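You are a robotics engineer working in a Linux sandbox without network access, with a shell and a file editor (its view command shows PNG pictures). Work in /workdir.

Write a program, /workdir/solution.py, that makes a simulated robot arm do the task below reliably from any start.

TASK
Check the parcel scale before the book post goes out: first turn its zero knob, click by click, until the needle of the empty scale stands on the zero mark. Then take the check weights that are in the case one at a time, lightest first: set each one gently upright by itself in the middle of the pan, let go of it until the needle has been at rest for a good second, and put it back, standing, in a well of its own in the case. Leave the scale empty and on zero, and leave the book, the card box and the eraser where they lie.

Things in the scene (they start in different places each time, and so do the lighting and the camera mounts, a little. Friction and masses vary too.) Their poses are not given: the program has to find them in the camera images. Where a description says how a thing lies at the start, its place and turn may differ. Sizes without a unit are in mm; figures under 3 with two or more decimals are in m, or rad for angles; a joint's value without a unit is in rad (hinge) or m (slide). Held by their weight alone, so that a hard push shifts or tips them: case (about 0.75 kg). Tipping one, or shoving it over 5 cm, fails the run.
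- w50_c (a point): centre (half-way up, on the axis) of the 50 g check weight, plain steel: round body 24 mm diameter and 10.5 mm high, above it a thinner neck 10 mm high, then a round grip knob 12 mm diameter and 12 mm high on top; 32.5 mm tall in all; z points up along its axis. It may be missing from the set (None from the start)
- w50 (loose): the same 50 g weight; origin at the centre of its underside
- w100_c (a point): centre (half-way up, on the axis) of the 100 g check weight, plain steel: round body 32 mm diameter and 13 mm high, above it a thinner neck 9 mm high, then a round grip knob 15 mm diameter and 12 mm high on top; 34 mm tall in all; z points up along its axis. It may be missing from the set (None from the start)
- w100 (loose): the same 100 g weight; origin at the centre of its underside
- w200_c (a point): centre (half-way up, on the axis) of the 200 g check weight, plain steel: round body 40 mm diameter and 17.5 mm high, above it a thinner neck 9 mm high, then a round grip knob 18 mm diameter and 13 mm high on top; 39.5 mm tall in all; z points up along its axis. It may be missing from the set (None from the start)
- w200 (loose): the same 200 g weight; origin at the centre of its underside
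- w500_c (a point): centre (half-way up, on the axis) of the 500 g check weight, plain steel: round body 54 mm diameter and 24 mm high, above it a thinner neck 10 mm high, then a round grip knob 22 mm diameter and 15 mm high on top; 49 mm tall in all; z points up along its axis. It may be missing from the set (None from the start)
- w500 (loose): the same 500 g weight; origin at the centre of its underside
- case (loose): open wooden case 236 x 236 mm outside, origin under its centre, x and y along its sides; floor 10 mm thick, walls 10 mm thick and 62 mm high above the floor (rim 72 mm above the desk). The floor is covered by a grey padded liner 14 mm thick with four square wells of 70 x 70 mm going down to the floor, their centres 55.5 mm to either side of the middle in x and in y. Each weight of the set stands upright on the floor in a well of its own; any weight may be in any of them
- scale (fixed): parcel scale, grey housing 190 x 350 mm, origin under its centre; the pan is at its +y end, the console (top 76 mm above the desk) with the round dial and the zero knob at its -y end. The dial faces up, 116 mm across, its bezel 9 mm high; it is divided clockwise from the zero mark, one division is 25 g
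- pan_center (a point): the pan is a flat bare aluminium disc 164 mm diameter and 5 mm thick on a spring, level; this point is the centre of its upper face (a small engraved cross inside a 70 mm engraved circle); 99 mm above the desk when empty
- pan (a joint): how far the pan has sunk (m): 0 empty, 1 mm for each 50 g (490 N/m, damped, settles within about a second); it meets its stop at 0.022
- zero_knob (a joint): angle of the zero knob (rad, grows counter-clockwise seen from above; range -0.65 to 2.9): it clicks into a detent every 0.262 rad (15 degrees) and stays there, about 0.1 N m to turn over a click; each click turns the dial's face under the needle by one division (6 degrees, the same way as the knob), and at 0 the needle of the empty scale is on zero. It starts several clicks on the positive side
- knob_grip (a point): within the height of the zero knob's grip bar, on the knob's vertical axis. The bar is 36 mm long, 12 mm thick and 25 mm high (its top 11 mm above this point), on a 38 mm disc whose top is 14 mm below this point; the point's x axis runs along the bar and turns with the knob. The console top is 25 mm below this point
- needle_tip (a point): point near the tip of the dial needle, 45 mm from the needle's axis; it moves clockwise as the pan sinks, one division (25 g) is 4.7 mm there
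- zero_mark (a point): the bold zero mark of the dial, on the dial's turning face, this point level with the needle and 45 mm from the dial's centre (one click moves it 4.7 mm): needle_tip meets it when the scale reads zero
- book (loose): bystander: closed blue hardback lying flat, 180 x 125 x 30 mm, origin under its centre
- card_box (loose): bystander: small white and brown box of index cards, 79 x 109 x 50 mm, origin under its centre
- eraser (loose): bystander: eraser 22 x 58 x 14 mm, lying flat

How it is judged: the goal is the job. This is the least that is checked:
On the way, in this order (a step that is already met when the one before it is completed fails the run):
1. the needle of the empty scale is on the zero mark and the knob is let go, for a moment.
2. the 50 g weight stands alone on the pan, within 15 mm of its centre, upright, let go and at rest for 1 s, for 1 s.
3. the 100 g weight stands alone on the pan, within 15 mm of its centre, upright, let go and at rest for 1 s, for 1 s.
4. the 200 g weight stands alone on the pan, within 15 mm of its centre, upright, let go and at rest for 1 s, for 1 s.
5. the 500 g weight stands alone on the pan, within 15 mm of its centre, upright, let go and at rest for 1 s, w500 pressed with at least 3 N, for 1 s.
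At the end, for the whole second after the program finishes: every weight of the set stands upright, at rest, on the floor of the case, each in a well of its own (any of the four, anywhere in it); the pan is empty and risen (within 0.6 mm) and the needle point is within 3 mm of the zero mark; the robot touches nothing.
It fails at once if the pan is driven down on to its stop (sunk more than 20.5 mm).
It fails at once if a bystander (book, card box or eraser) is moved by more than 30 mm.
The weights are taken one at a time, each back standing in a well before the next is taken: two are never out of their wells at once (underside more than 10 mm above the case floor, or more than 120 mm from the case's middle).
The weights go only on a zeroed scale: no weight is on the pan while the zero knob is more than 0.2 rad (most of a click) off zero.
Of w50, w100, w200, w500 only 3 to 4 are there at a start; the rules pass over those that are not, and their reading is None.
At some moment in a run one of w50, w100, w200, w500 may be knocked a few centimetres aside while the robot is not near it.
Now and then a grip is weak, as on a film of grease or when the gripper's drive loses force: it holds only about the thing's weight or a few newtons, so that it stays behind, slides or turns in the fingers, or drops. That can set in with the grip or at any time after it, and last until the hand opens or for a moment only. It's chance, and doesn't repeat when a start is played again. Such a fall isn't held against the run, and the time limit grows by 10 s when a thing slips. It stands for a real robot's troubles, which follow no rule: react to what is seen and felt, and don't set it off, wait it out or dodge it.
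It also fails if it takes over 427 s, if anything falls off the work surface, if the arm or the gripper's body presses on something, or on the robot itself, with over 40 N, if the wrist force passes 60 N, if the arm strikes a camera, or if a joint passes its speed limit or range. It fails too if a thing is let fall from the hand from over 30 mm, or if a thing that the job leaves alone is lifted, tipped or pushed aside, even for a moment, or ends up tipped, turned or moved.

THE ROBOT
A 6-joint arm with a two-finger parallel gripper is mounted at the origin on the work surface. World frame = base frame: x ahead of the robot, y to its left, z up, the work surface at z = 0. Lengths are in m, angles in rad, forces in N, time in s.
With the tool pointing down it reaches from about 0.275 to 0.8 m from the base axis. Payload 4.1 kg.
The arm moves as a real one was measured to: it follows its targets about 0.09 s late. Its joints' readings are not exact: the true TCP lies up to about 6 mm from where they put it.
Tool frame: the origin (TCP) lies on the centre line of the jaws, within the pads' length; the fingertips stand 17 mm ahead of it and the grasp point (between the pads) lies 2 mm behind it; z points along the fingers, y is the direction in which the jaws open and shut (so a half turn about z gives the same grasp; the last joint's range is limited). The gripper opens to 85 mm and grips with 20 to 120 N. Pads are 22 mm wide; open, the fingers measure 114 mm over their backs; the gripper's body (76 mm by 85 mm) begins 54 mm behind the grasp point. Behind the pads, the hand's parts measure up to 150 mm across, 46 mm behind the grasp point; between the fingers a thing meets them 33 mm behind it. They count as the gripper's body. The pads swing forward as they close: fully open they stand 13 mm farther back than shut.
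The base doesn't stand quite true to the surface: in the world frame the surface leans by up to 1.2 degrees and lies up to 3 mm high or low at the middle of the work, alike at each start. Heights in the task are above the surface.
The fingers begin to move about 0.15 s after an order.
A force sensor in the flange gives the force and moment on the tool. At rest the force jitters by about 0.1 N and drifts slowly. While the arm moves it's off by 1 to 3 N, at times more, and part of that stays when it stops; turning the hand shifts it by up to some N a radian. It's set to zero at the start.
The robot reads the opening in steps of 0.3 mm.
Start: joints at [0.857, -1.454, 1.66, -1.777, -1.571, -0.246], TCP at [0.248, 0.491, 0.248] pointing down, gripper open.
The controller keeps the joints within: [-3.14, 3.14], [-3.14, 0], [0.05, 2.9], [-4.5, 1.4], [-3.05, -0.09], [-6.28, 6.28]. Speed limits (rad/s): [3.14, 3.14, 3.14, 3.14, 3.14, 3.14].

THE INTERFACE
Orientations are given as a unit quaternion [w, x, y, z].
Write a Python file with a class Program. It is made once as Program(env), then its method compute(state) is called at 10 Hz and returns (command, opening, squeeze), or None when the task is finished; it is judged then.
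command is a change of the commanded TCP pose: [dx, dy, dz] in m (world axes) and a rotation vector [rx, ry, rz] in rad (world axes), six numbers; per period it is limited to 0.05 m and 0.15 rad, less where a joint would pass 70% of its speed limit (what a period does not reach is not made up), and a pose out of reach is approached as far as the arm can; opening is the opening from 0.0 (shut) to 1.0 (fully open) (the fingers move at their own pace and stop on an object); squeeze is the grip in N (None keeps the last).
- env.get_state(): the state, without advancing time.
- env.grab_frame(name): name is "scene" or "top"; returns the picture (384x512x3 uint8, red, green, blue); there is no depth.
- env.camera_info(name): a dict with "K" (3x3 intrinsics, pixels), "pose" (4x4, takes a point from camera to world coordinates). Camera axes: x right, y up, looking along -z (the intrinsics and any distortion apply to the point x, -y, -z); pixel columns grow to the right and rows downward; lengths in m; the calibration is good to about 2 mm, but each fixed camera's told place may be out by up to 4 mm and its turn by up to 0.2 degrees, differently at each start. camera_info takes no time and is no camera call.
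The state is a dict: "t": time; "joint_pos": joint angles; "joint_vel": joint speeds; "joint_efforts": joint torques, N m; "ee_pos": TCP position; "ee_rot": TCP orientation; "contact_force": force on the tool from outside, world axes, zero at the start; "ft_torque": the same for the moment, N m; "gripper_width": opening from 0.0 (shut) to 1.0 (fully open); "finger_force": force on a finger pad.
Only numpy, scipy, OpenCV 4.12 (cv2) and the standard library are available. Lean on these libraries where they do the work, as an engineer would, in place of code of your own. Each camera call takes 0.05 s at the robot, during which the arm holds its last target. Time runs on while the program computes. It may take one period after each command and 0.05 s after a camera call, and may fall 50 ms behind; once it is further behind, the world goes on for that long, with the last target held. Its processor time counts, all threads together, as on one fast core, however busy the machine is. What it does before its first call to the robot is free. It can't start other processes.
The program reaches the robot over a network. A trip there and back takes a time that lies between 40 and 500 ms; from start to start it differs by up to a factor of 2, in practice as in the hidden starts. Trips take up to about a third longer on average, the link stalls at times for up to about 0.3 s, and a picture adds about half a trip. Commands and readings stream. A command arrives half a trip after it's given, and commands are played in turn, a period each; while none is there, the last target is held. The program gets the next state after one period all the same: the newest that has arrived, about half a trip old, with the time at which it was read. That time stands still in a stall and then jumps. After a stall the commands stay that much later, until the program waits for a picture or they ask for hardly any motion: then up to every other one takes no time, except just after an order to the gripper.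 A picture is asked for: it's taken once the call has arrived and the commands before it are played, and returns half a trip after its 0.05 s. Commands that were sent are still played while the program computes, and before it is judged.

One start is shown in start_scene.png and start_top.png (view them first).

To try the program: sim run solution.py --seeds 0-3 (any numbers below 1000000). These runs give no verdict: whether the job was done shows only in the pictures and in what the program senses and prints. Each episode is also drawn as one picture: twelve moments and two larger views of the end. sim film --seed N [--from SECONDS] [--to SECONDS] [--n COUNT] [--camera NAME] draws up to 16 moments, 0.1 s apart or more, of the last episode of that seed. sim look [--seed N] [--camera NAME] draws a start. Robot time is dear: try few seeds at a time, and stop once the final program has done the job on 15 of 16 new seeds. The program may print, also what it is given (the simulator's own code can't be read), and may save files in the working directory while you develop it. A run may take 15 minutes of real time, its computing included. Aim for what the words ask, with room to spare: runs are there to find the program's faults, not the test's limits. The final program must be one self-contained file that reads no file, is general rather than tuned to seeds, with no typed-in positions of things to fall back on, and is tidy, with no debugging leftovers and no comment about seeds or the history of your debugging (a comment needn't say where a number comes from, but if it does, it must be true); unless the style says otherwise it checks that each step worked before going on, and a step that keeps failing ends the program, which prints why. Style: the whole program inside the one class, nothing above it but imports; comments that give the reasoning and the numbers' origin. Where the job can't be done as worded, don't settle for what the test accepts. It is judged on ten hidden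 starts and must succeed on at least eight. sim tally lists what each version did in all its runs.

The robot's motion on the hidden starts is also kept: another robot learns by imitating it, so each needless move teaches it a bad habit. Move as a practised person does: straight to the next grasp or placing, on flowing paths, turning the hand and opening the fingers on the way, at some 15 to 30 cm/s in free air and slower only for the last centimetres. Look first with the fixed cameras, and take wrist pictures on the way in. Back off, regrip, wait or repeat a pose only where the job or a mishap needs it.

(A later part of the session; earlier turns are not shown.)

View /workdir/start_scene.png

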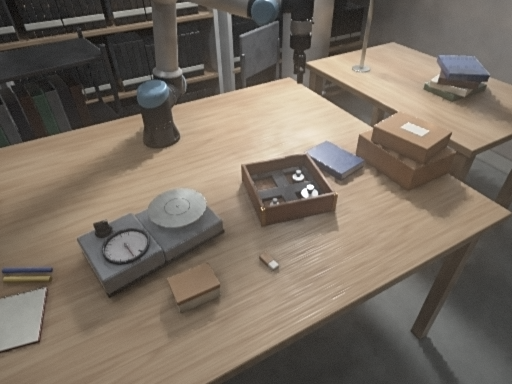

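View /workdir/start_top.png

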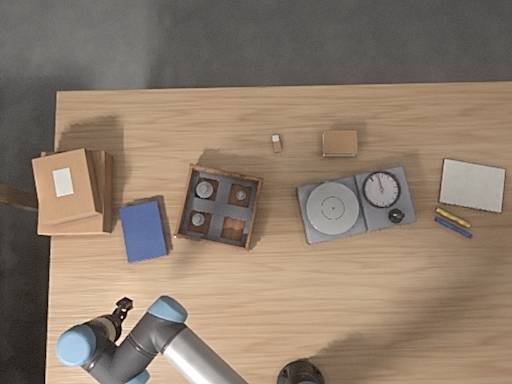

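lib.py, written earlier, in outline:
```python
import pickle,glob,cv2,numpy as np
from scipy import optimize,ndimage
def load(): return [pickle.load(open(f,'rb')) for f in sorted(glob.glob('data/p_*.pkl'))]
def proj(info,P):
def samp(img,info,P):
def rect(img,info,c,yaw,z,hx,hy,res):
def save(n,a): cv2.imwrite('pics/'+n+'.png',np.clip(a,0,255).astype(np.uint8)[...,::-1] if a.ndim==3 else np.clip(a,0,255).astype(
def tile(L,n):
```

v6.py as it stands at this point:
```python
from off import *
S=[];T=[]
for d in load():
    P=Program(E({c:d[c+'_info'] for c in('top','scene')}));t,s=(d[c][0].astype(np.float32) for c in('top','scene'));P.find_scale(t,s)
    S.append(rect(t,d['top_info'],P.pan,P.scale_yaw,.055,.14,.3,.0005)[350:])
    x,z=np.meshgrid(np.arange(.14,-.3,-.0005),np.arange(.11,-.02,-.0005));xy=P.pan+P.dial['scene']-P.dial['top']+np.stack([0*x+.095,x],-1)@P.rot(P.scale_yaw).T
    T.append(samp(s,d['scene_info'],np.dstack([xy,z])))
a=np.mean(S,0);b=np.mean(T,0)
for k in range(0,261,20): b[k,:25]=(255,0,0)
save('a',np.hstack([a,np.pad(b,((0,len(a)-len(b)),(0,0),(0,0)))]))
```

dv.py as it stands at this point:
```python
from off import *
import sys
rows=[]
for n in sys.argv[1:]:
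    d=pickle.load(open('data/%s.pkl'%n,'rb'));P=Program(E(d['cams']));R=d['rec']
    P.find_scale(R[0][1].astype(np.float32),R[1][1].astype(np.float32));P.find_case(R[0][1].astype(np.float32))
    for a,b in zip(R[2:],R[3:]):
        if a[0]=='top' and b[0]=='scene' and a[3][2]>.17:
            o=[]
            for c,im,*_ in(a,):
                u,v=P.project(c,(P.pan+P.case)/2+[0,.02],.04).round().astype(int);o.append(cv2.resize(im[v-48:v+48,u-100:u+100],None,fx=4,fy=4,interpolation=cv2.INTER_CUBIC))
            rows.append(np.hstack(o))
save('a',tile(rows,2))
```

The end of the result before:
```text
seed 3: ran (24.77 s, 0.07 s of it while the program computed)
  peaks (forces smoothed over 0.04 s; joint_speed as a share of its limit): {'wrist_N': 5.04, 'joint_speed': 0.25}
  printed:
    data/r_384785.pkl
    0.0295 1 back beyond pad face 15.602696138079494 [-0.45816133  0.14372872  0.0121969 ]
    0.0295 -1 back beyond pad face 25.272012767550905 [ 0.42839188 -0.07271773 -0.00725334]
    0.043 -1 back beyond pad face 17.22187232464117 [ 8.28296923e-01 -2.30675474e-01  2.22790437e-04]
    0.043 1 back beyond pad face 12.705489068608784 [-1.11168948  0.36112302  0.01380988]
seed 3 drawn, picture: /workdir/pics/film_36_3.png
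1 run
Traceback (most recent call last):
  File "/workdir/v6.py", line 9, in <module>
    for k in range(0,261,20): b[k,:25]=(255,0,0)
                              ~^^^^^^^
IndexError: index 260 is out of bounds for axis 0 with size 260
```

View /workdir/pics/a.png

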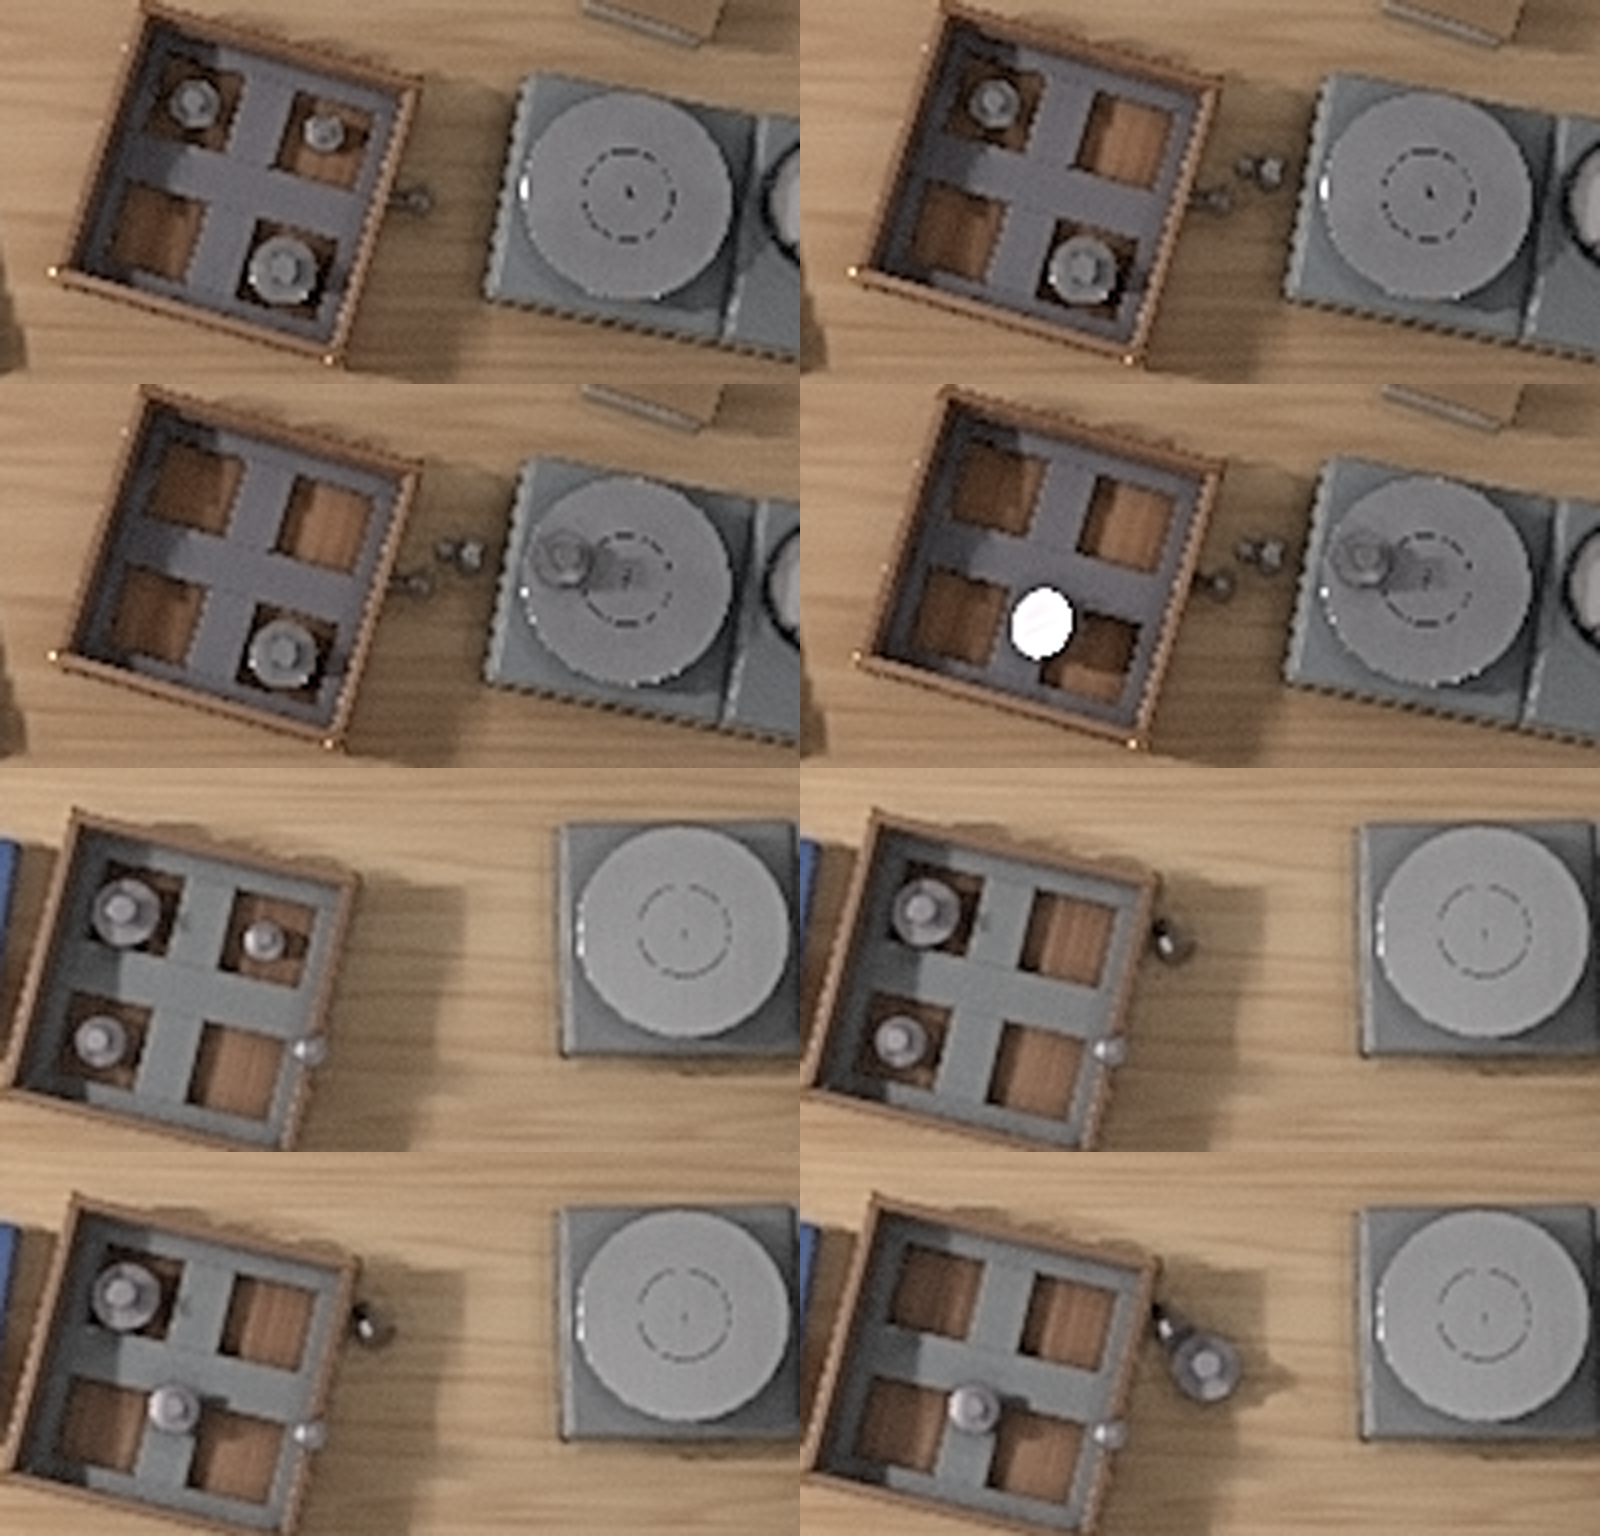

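```bash
cd /workdir; sed -i 's/range(0,261,20)/range(0,260,20)/' v6.py; python3 v6.py
```

View /workdir/pics/a.png

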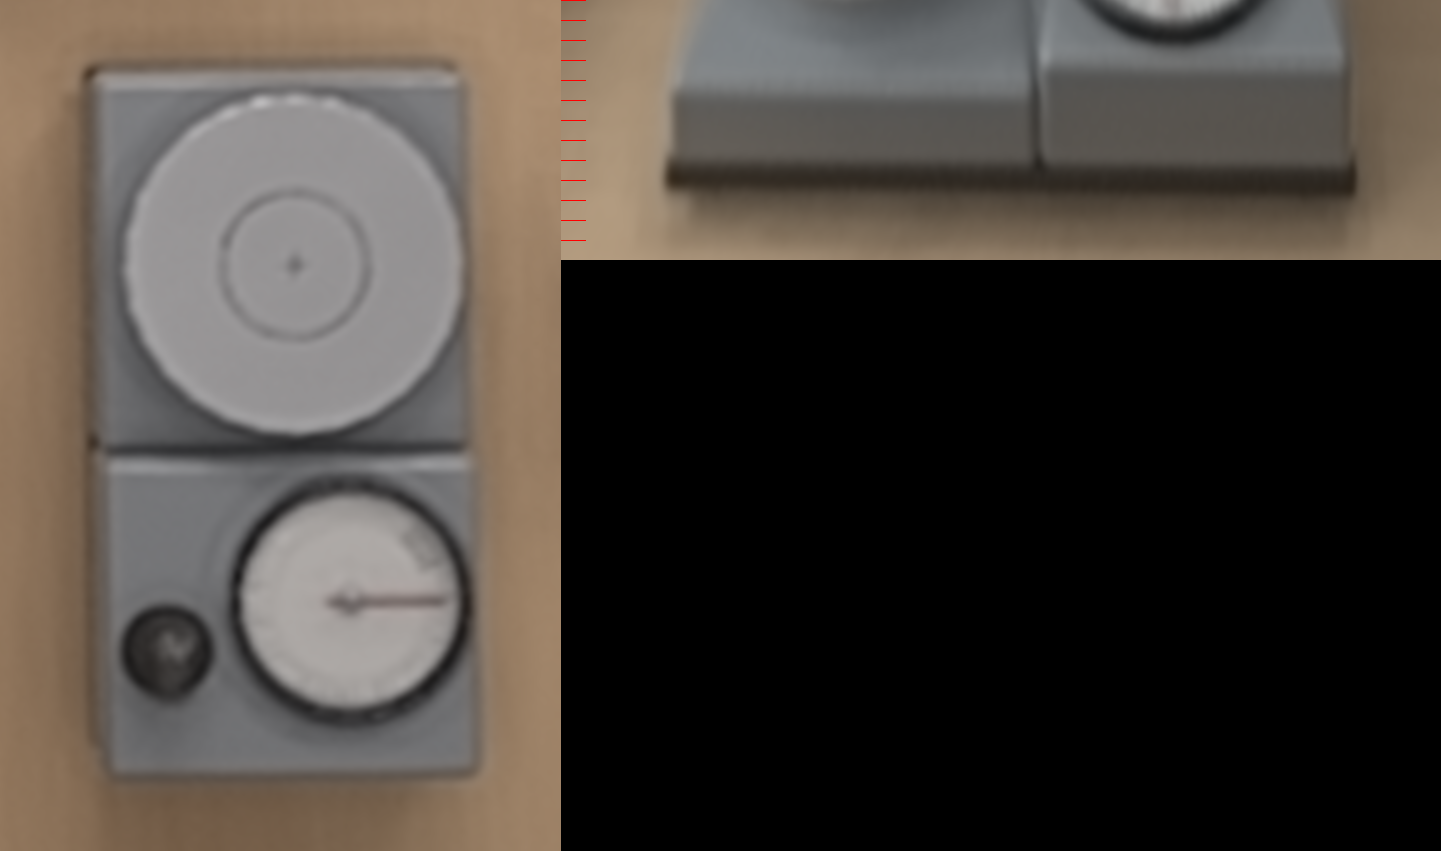

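```bash
cd /workdir; cat > loc.py <<'E'
    def height(self, xy, grow=0.0, but=None):
        """Top of whatever stands at xy, its outline grown by `grow`; weight `but` is left out."""
        q = abs(self.in_case(xy))
        out, off_well = q.max(-1), abs(q - self.WELL_AT).max(-1)
        s = (xy - self.pan) @ self.rot(self.scale_yaw)
        housing = (abs(s - self.HOUSING_MID) < self.HOUSING_HALF + grow).all(-1)
        z = np.select([np.linalg.norm(s, axis=-1) < self.PAN_R + grow,
                       housing & (s[..., 1] < self.CONSOLE_FROM + grow), housing,
                       out > self.INSIDE + 0.010 + grow, out > self.INSIDE - grow, off_well > self.WELL_HALF - grow],
                      [self.PAN_Z - self.pan_sunk, self.CONSOLE_Z, self.HOUSING_Z, 0, self.RIM, self.LINER], self.FLOOR)
        for grams, place in self.places.items():
            if grams != but:
                radius, body, _, full, knob = self.WEIGHTS[grams]
                r = np.linalg.norm(xy - place, axis=-1) - grow
                z = np.maximum(z, np.select([r < knob / 2, r < radius], [self.FLOOR + full, self.FLOOR + body]))
        return z

    def rims(self, grams, axis):
        """The end circles of a weight's body, neck and knob, from its body's middle: (3, 2, 24, 3)."""
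        radius, body, neck, full, knob = self.WEIGHTS[grams]
        across = linalg.null_space(axis[None]).T
        ring = self.unit(np.linspace(0, 2 * np.pi, 24, endpoint=False)) @ across
        return np.array([[(h - body / 2) * axis + r * ring for h in ends] for r, ends in
                         ((radius, (0, body)), (knob / 4, (body, neck)), (knob / 2, (neck, full)))])

    def rest(self, grams, axis, uv):
        """The place on the top camera's ray through uv where a weight so turned can rest, or None."""
        z = np.arange(0.004, 0.125, 0.001)[:, None]
        middles = np.c_[self.unproject("top", uv, z), z]
        body, _, knob = self.rims(grams, axis)
        points = np.concatenate([body[0] * [[0.5, 0.5, 1]], *body, *knob]) if axis[2] > 0.99 else np.concatenate([*body, *knob])
        p = middles[:, None] + points
        clear = (p[..., 2] - self.height(p[..., :2], -0.003, grams) > -0.002).all(1)
        borne = p[..., 2] - self.height(p[..., :2], 0.002, grams) < 0.001
        # It rests if it is borne on all sides of its centre of mass, 4 mm from the body's middle.
        lever = (points - 0.004 * axis)[:, :2] @ self.unit(np.arange(12) * np.pi / 6).T
        steady = (borne[..., None] & (lever > -0.002)).any(1).all(1)
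        return middles[clear & steady][-1] if (clear & steady).any() else None

    @staticmethod
    def edge_lie(img):
        """Edge strength times (cos, sin) of twice its direction: the same for either contrast."""
        g = cv2.Sobel(img, cv2.CV_32F, 1, 0, scale=1 / 8) + 1j * cv2.Sobel(img, cv2.CV_32F, 0, 1, scale=1 / 8)
        return g * g / (abs(g) + 1e-6)

    def locate(self, grams, top, before, on_pan):
        """Body's middle and axis of a weight that may lie anywhere, from what has changed."""
        zoom, half = 3, 26
        light, light0 = (np.log(im.mean(2) + 10) for im in (top, before))
        change = light - light0
        wood = np.clip(self.warmth(before) / 0.05 - 1.2, 0, 1)
        steel = wood * np.clip((self.warmth(before).clip(max=0.22) - self.warmth(top)) / 0.06, 0, 1) \
            + (1 - wood) * np.clip(np.maximum(change / 0.15, np.minimum(-change / 0.15, 0.7)), 0, 1) * (self.warmth(top) < 0.12)
        pixels = np.moveaxis(np.mgrid[:top.shape[0], :top.shape[1]][::-1], 0, -1)
        xy = self.unproject("top", pixels, self.PAN_Z if on_pan else self.LINER)
        if on_pan:
            where = np.linalg.norm(xy - self.pan, axis=2) < self.PAN_R
        else:
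            where = (np.linalg.norm(xy - (self.pan + self.case) / 2, axis=2) < 0.42) & ((xy - self.pan) @ self.unit(self.scale_yaw + np.pi / 2) > -0.08)
        size = self.WEIGHTS[grams][0] / 0.003
        blobs = ndimage.gaussian_filter(steel, size / 1.5) * where
        best = (0, None, None)
        for _ in range(3):
            v, u = np.unravel_index(blobs.argmax(), blobs.shape)
            if blobs[v, u] < 0.25:
                break
            blobs[np.hypot(*np.moveaxis(pixels - [u, v], 2, 0)) < 2 * size + 2] = 0
            M = np.array([[zoom, 0, zoom * (half - u)], [0, zoom, zoom * (half - v)]], float)
            crop = lambda im: cv2.warpAffine(im.astype(np.float32), M, (2 * half * zoom + 1,) * 2, flags=cv2.INTER_CUBIC)
            edges, new = (self.edge_lie(cv2.GaussianBlur(crop(im), None, 1.0)) for im in (light, change))
            strength = np.minimum(abs(edges), abs(new))
            edges *= strength / (strength + 0.02) / (abs(edges) + 1e-6)
            seen = np.dstack([crop(steel) - 0.4, edges.real, edges.imag]).astype(np.float32)
            anchor = np.r_[xy[v, u], self.PAN_Z if on_pan else self.LINER]
            axes = [np.array([0, 0, 1.0])] + [np.r_[np.sin(t) * self.unit(a), np.cos(t)]
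                                             for t, n in ((20, 12), (38, 12), (90, 36), (104, 36)) for t in [np.radians(t)]
                                             for a in np.arange(n) * 2 * np.pi / n]
            scores = np.array([cv2.matchTemplate(seen, self.sketch(grams, anchor, axis, zoom), cv2.TM_CCORR) for axis in axes])
            scores[0] *= self.PRIOR
            peaks = np.argwhere((scores == ndimage.maximum_filter(scores, (1, 3, 3))) & (scores > best[0]))
            for k, i, j in sorted(peaks, key=lambda p: -scores[tuple(p)])[:80]:
                middle = self.rest(grams, axes[k], np.array([u, v]) + (np.array([j, i]) - len(scores[0]) // 2) / zoom)
                if middle is not None:
                    best = (scores[k, i, j], middle, axes[k])
                    self.dbg = scores[0].max() / self.PRIOR, scores[1:25].max(), scores[25:].max()
                    break
        return best
    PRIOR = 1.05
    EDGE = 8
    def sketch(self, grams, middle, axis, zoom):
        """How the top camera would see the weight: its cover and the lie of its edges, per pixel."""
        half = 16 * zoom
        points = middle + self.rims(grams, axis)
        uv = self.project("top", points[..., :2], points[..., 2:]) - self.project("top", middle[:2], middle[2])
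        uv = ((uv * zoom + half) * 16).round().astype(np.int32)
        near = int(axis @ (self.cams["top"]["pose"][:3, 3] - middle) > 0)
        parts = np.zeros((2 * half + 1,) * 2, np.uint8)
        for n, part in enumerate(uv if near else uv[::-1]):
            cv2.fillConvexPoly(parts, cv2.convexHull(part.reshape(-1, 2)), 2 * n + 1, shift=4)
            cv2.fillConvexPoly(parts, part[near], 2 * n + 2, shift=4)
        edges = sum(self.edge_lie(cv2.GaussianBlur(np.float32(parts == n), None, 1.2)) for n in range(7))
        edges = edges / np.maximum(abs(edges) / 0.6, 1) * self.EDGE
        return np.dstack([parts > 0, edges.real, edges.imag]).astype(np.float32) / (np.pi * (self.WEIGHTS[grams][0] * 1000) ** 2)

    @staticmethod
    def warmth(img):
        return (img[..., 0] - img[..., 2]) / (img.sum(2) + 15)
    HOUSING_MID, HOUSING_HALF = np.array([0, -0.083]), np.array([0.095, 0.175])
    HOUSING_Z, CONSOLE_Z, CONSOLE_FROM = 0.064, 0.076, -0.100
E
cp solution.py sol_v1.py
cat > lt.py <<'E'
from lib import *
import time,sys
from scipy import linalg
exec(open('sol_v1.py').read()+'\n'+open('loc.py').read())
class E:
    def __init__(s,c): s.c=c
    def camera_info(s,n): return s.c[n]
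out=[]
if len(sys.argv)>1: Program.EDGE=float(sys.argv[1])
for n in 'd_377231 d_361906 d_371542 d_384785 r_384785 r_377231'.split():
    d=pickle.load(open('data/%s.pkl'%n,'rb'));P=Program(E(d['cams']));R=d['rec'];f=lambda r:r[1].astype(np.float32)
    P.find_scale(f(R[0]),f(R[1]));P.find_case(f(R[0]));seen=P.survey(f(R[0]));before=f(R[0]);todo=sorted(seen);s0=0
    if n=='r_377231':
        todo=[500];b=f([r for r in R if r[0]=='top'][-2]);before[:,:280]=b[:,:280];seen.update(P.survey(b))
    for a,b in zip(R[2:],R[3:]):
        if a[0]=='top' and b[0]=='scene' and a[3][2]>.17:
            g=todo.pop(0);top=f(a);P.find_case(top);s=P.sink(f(b));on=s-s0>.5*g*2e-5;s0=s;P.pan_sunk=s
            P.places={k:seen[k][1] for k in todo}
            uv=P.pixels_near('top',P.wells[seen[g][0]],.02,20)
            uv=uv[abs((P.unproject('top',uv,.024)-P.wells[seen[g][0]])@P.rot(P.case_yaw)).max(1)<.036]
            px=before[uv[:,1],uv[:,0]];w=P.warmth(px[None])[0];before[uv[:,1],uv[:,0]]=np.median(px[w>.16],0)
            t0=time.time();sc,m,ax=P.locate(g,top,before,on)
            if m is None: print(n,g,'none');before=top;continue
            print(len(out),n,g,on,'%.2f'%sc,'base z %.0f'%((m[2]-P.WEIGHTS[g][1]/2)*1e3),'tilt %.0f'%np.degrees(np.arccos(ax[2])),np.round(P.dbg,2),'%.1fs'%(time.time()-t0))
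            c=P.project('top',m[:2],m[2]);M=np.array([[8,0,160-8*c[0]],[0,8,160-8*c[1]]])
            im=cv2.warpAffine(top,M,(320,320),flags=cv2.INTER_CUBIC)
            p=m+P.rims(g,ax);u=(P.project('top',p[...,:2],p[...,2:])-c)*8+160
            for q in u[[0,2]].reshape(-1,2): cv2.circle(im,tuple(q.round().astype(int)),1,(0,255,0),-1)
            out.append(im);before=top
save('a',tile(out,5))
E
python3 lt.py
```

View /workdir/pics/a.png

```text
0 d_377231 50 True 1.54 base z 100 tilt 20 [1.39 1.54 1.46] 0.8s
1 d_377231 100 False 1.71 base z 24 tilt 0 [1.63 1.77 1.24] 0.8s
2 d_377231 200 False 0.90 base z 11 tilt 90 [0.78 0.99 0.9 ] 0.8s
3 d_377231 500 False 1.53 base z 24 tilt 0 [1.46 1.49 0.97] 0.8s
4 d_361906 50 False 1.74 base z 5 tilt 38 [1.41 1.74 1.64] 0.8s
5 d_361906 100 False 1.38 base z 1 tilt 0 [1.31 1.44 1.1 ] 0.8s
6 d_361906 200 False 1.65 base z 24 tilt 0 [1.57 1.59 1.22] 0.8s
7 d_361906 500 False 1.15 base z 0 tilt 0 [1.1  1.06 0.82] 0.8s
8 d_371542 50 False 1.23 base z 72 tilt 104 [1.   1.21 1.23] 0.8s
9 d_371542 100 False 1.39 base z 1 tilt 0 [1.32 1.19 1.13] 0.8s
10 d_371542 200 True 1.25 base z 95 tilt 0 [1.19 1.25 0.91] 0.8s
11 d_371542 500 False 1.32 base z 24 tilt 0 [1.26 1.48 1.05] 0.8s
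12 d_384785 50 False 2.16 base z 8 tilt 104 [1.84 2.16 2.16] 0.8s
13 d_384785 100 False 1.10 base z 22 tilt 104 [0.66 0.92 1.1 ] 0.8s
14 d_384785 200 False 1.35 base z 24 tilt 0 [1.28 1.37 0.97] 0.8s
15 d_384785 500 False 1.40 base z 0 tilt 0 [1.33 1.3  0.94] 0.8s
16 r_384785 50 False 2.13 base z 5 tilt 38 [1.79 2.13 2.01] 0.8s
17 r_384785 100 False 1.94 base z 1 tilt 0 [1.85 1.6  1.07] 0.9s
18 r_384785 200 False 1.47 base z 0 tilt 0 [1.4  1.34 0.96] 0.9s
19 r_377231 500 True 0.94 base z 89 tilt 0 [0.89 0.89 0.67] 0.8s
```

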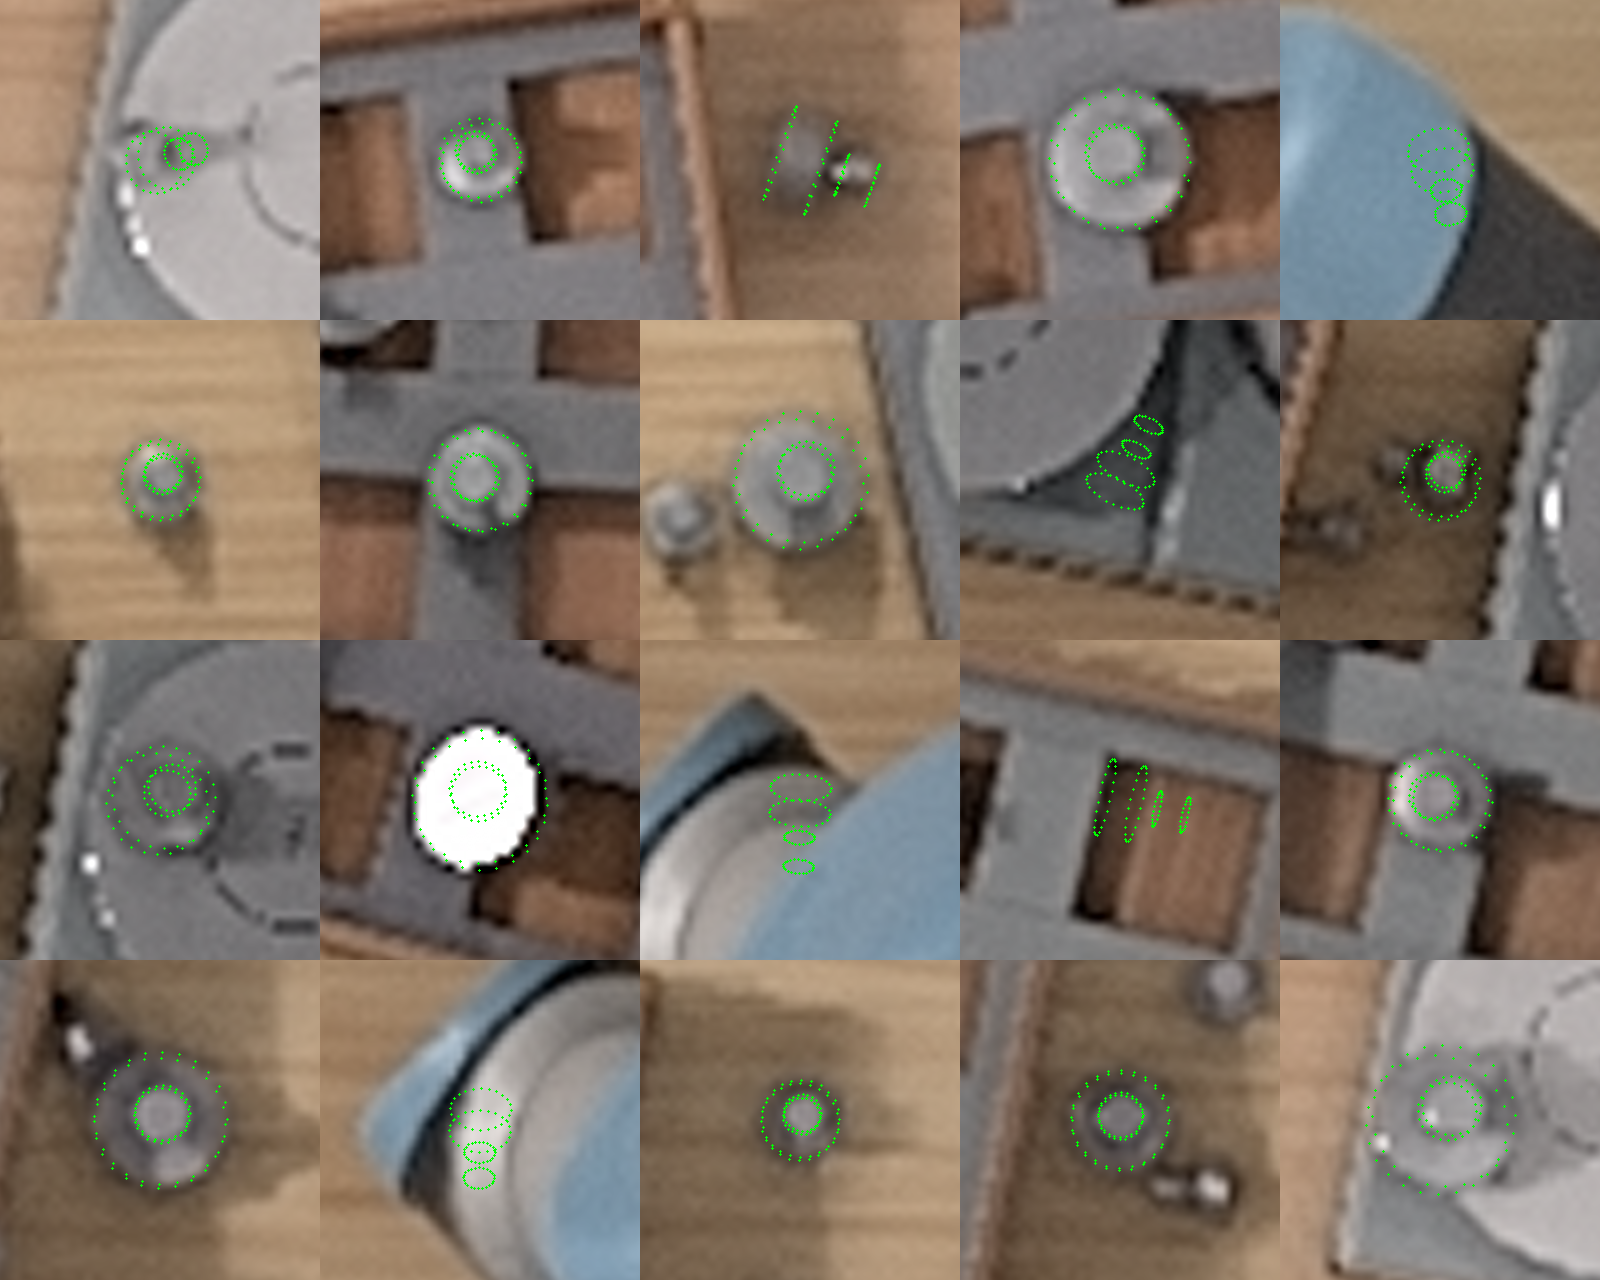

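```bash
cd /workdir; cat > v7.py <<'E'
from lib import *
L=[]
def warm(im): return (im[...,0]-im[...,2])/(im.sum(2)+15)
for n,k in(('d_377231',2),('d_371542',0),('d_371542',1),('d_384785',1),('r_384785',0),('d_377231',0)):
    d=pickle.load(open('data/%s.pkl'%n,'rb'));R=d['rec'];pr=[(R[0],R[1])]+[(a,b) for a,b in zip(R[2:],R[3:]) if a[0]=='top' and b[0]=='scene' and a[3][2]>.17]
    row=[]
    for c,sl in((0,np.s_[165:245,250:330]),(1,np.s_[155:235,200:280])):
        a,b=(pr[j][c][1][sl].astype(np.float32) for j in(k,k+1))
        g=lambda x:np.dstack([x]*3)
        row+=[b,g((warm(a)-warm(b))*1500+60),g(np.log((b.mean(2)+10)/(a.mean(2)+10))*200+128)]
    L.append(cv2.resize(np.hstack(row),None,fx=3.4,fy=3.4,interpolation=cv2.INTER_CUBIC))
save('a',np.vstack(L))
E
python3 v7.py
```

View /workdir/pics/a.png

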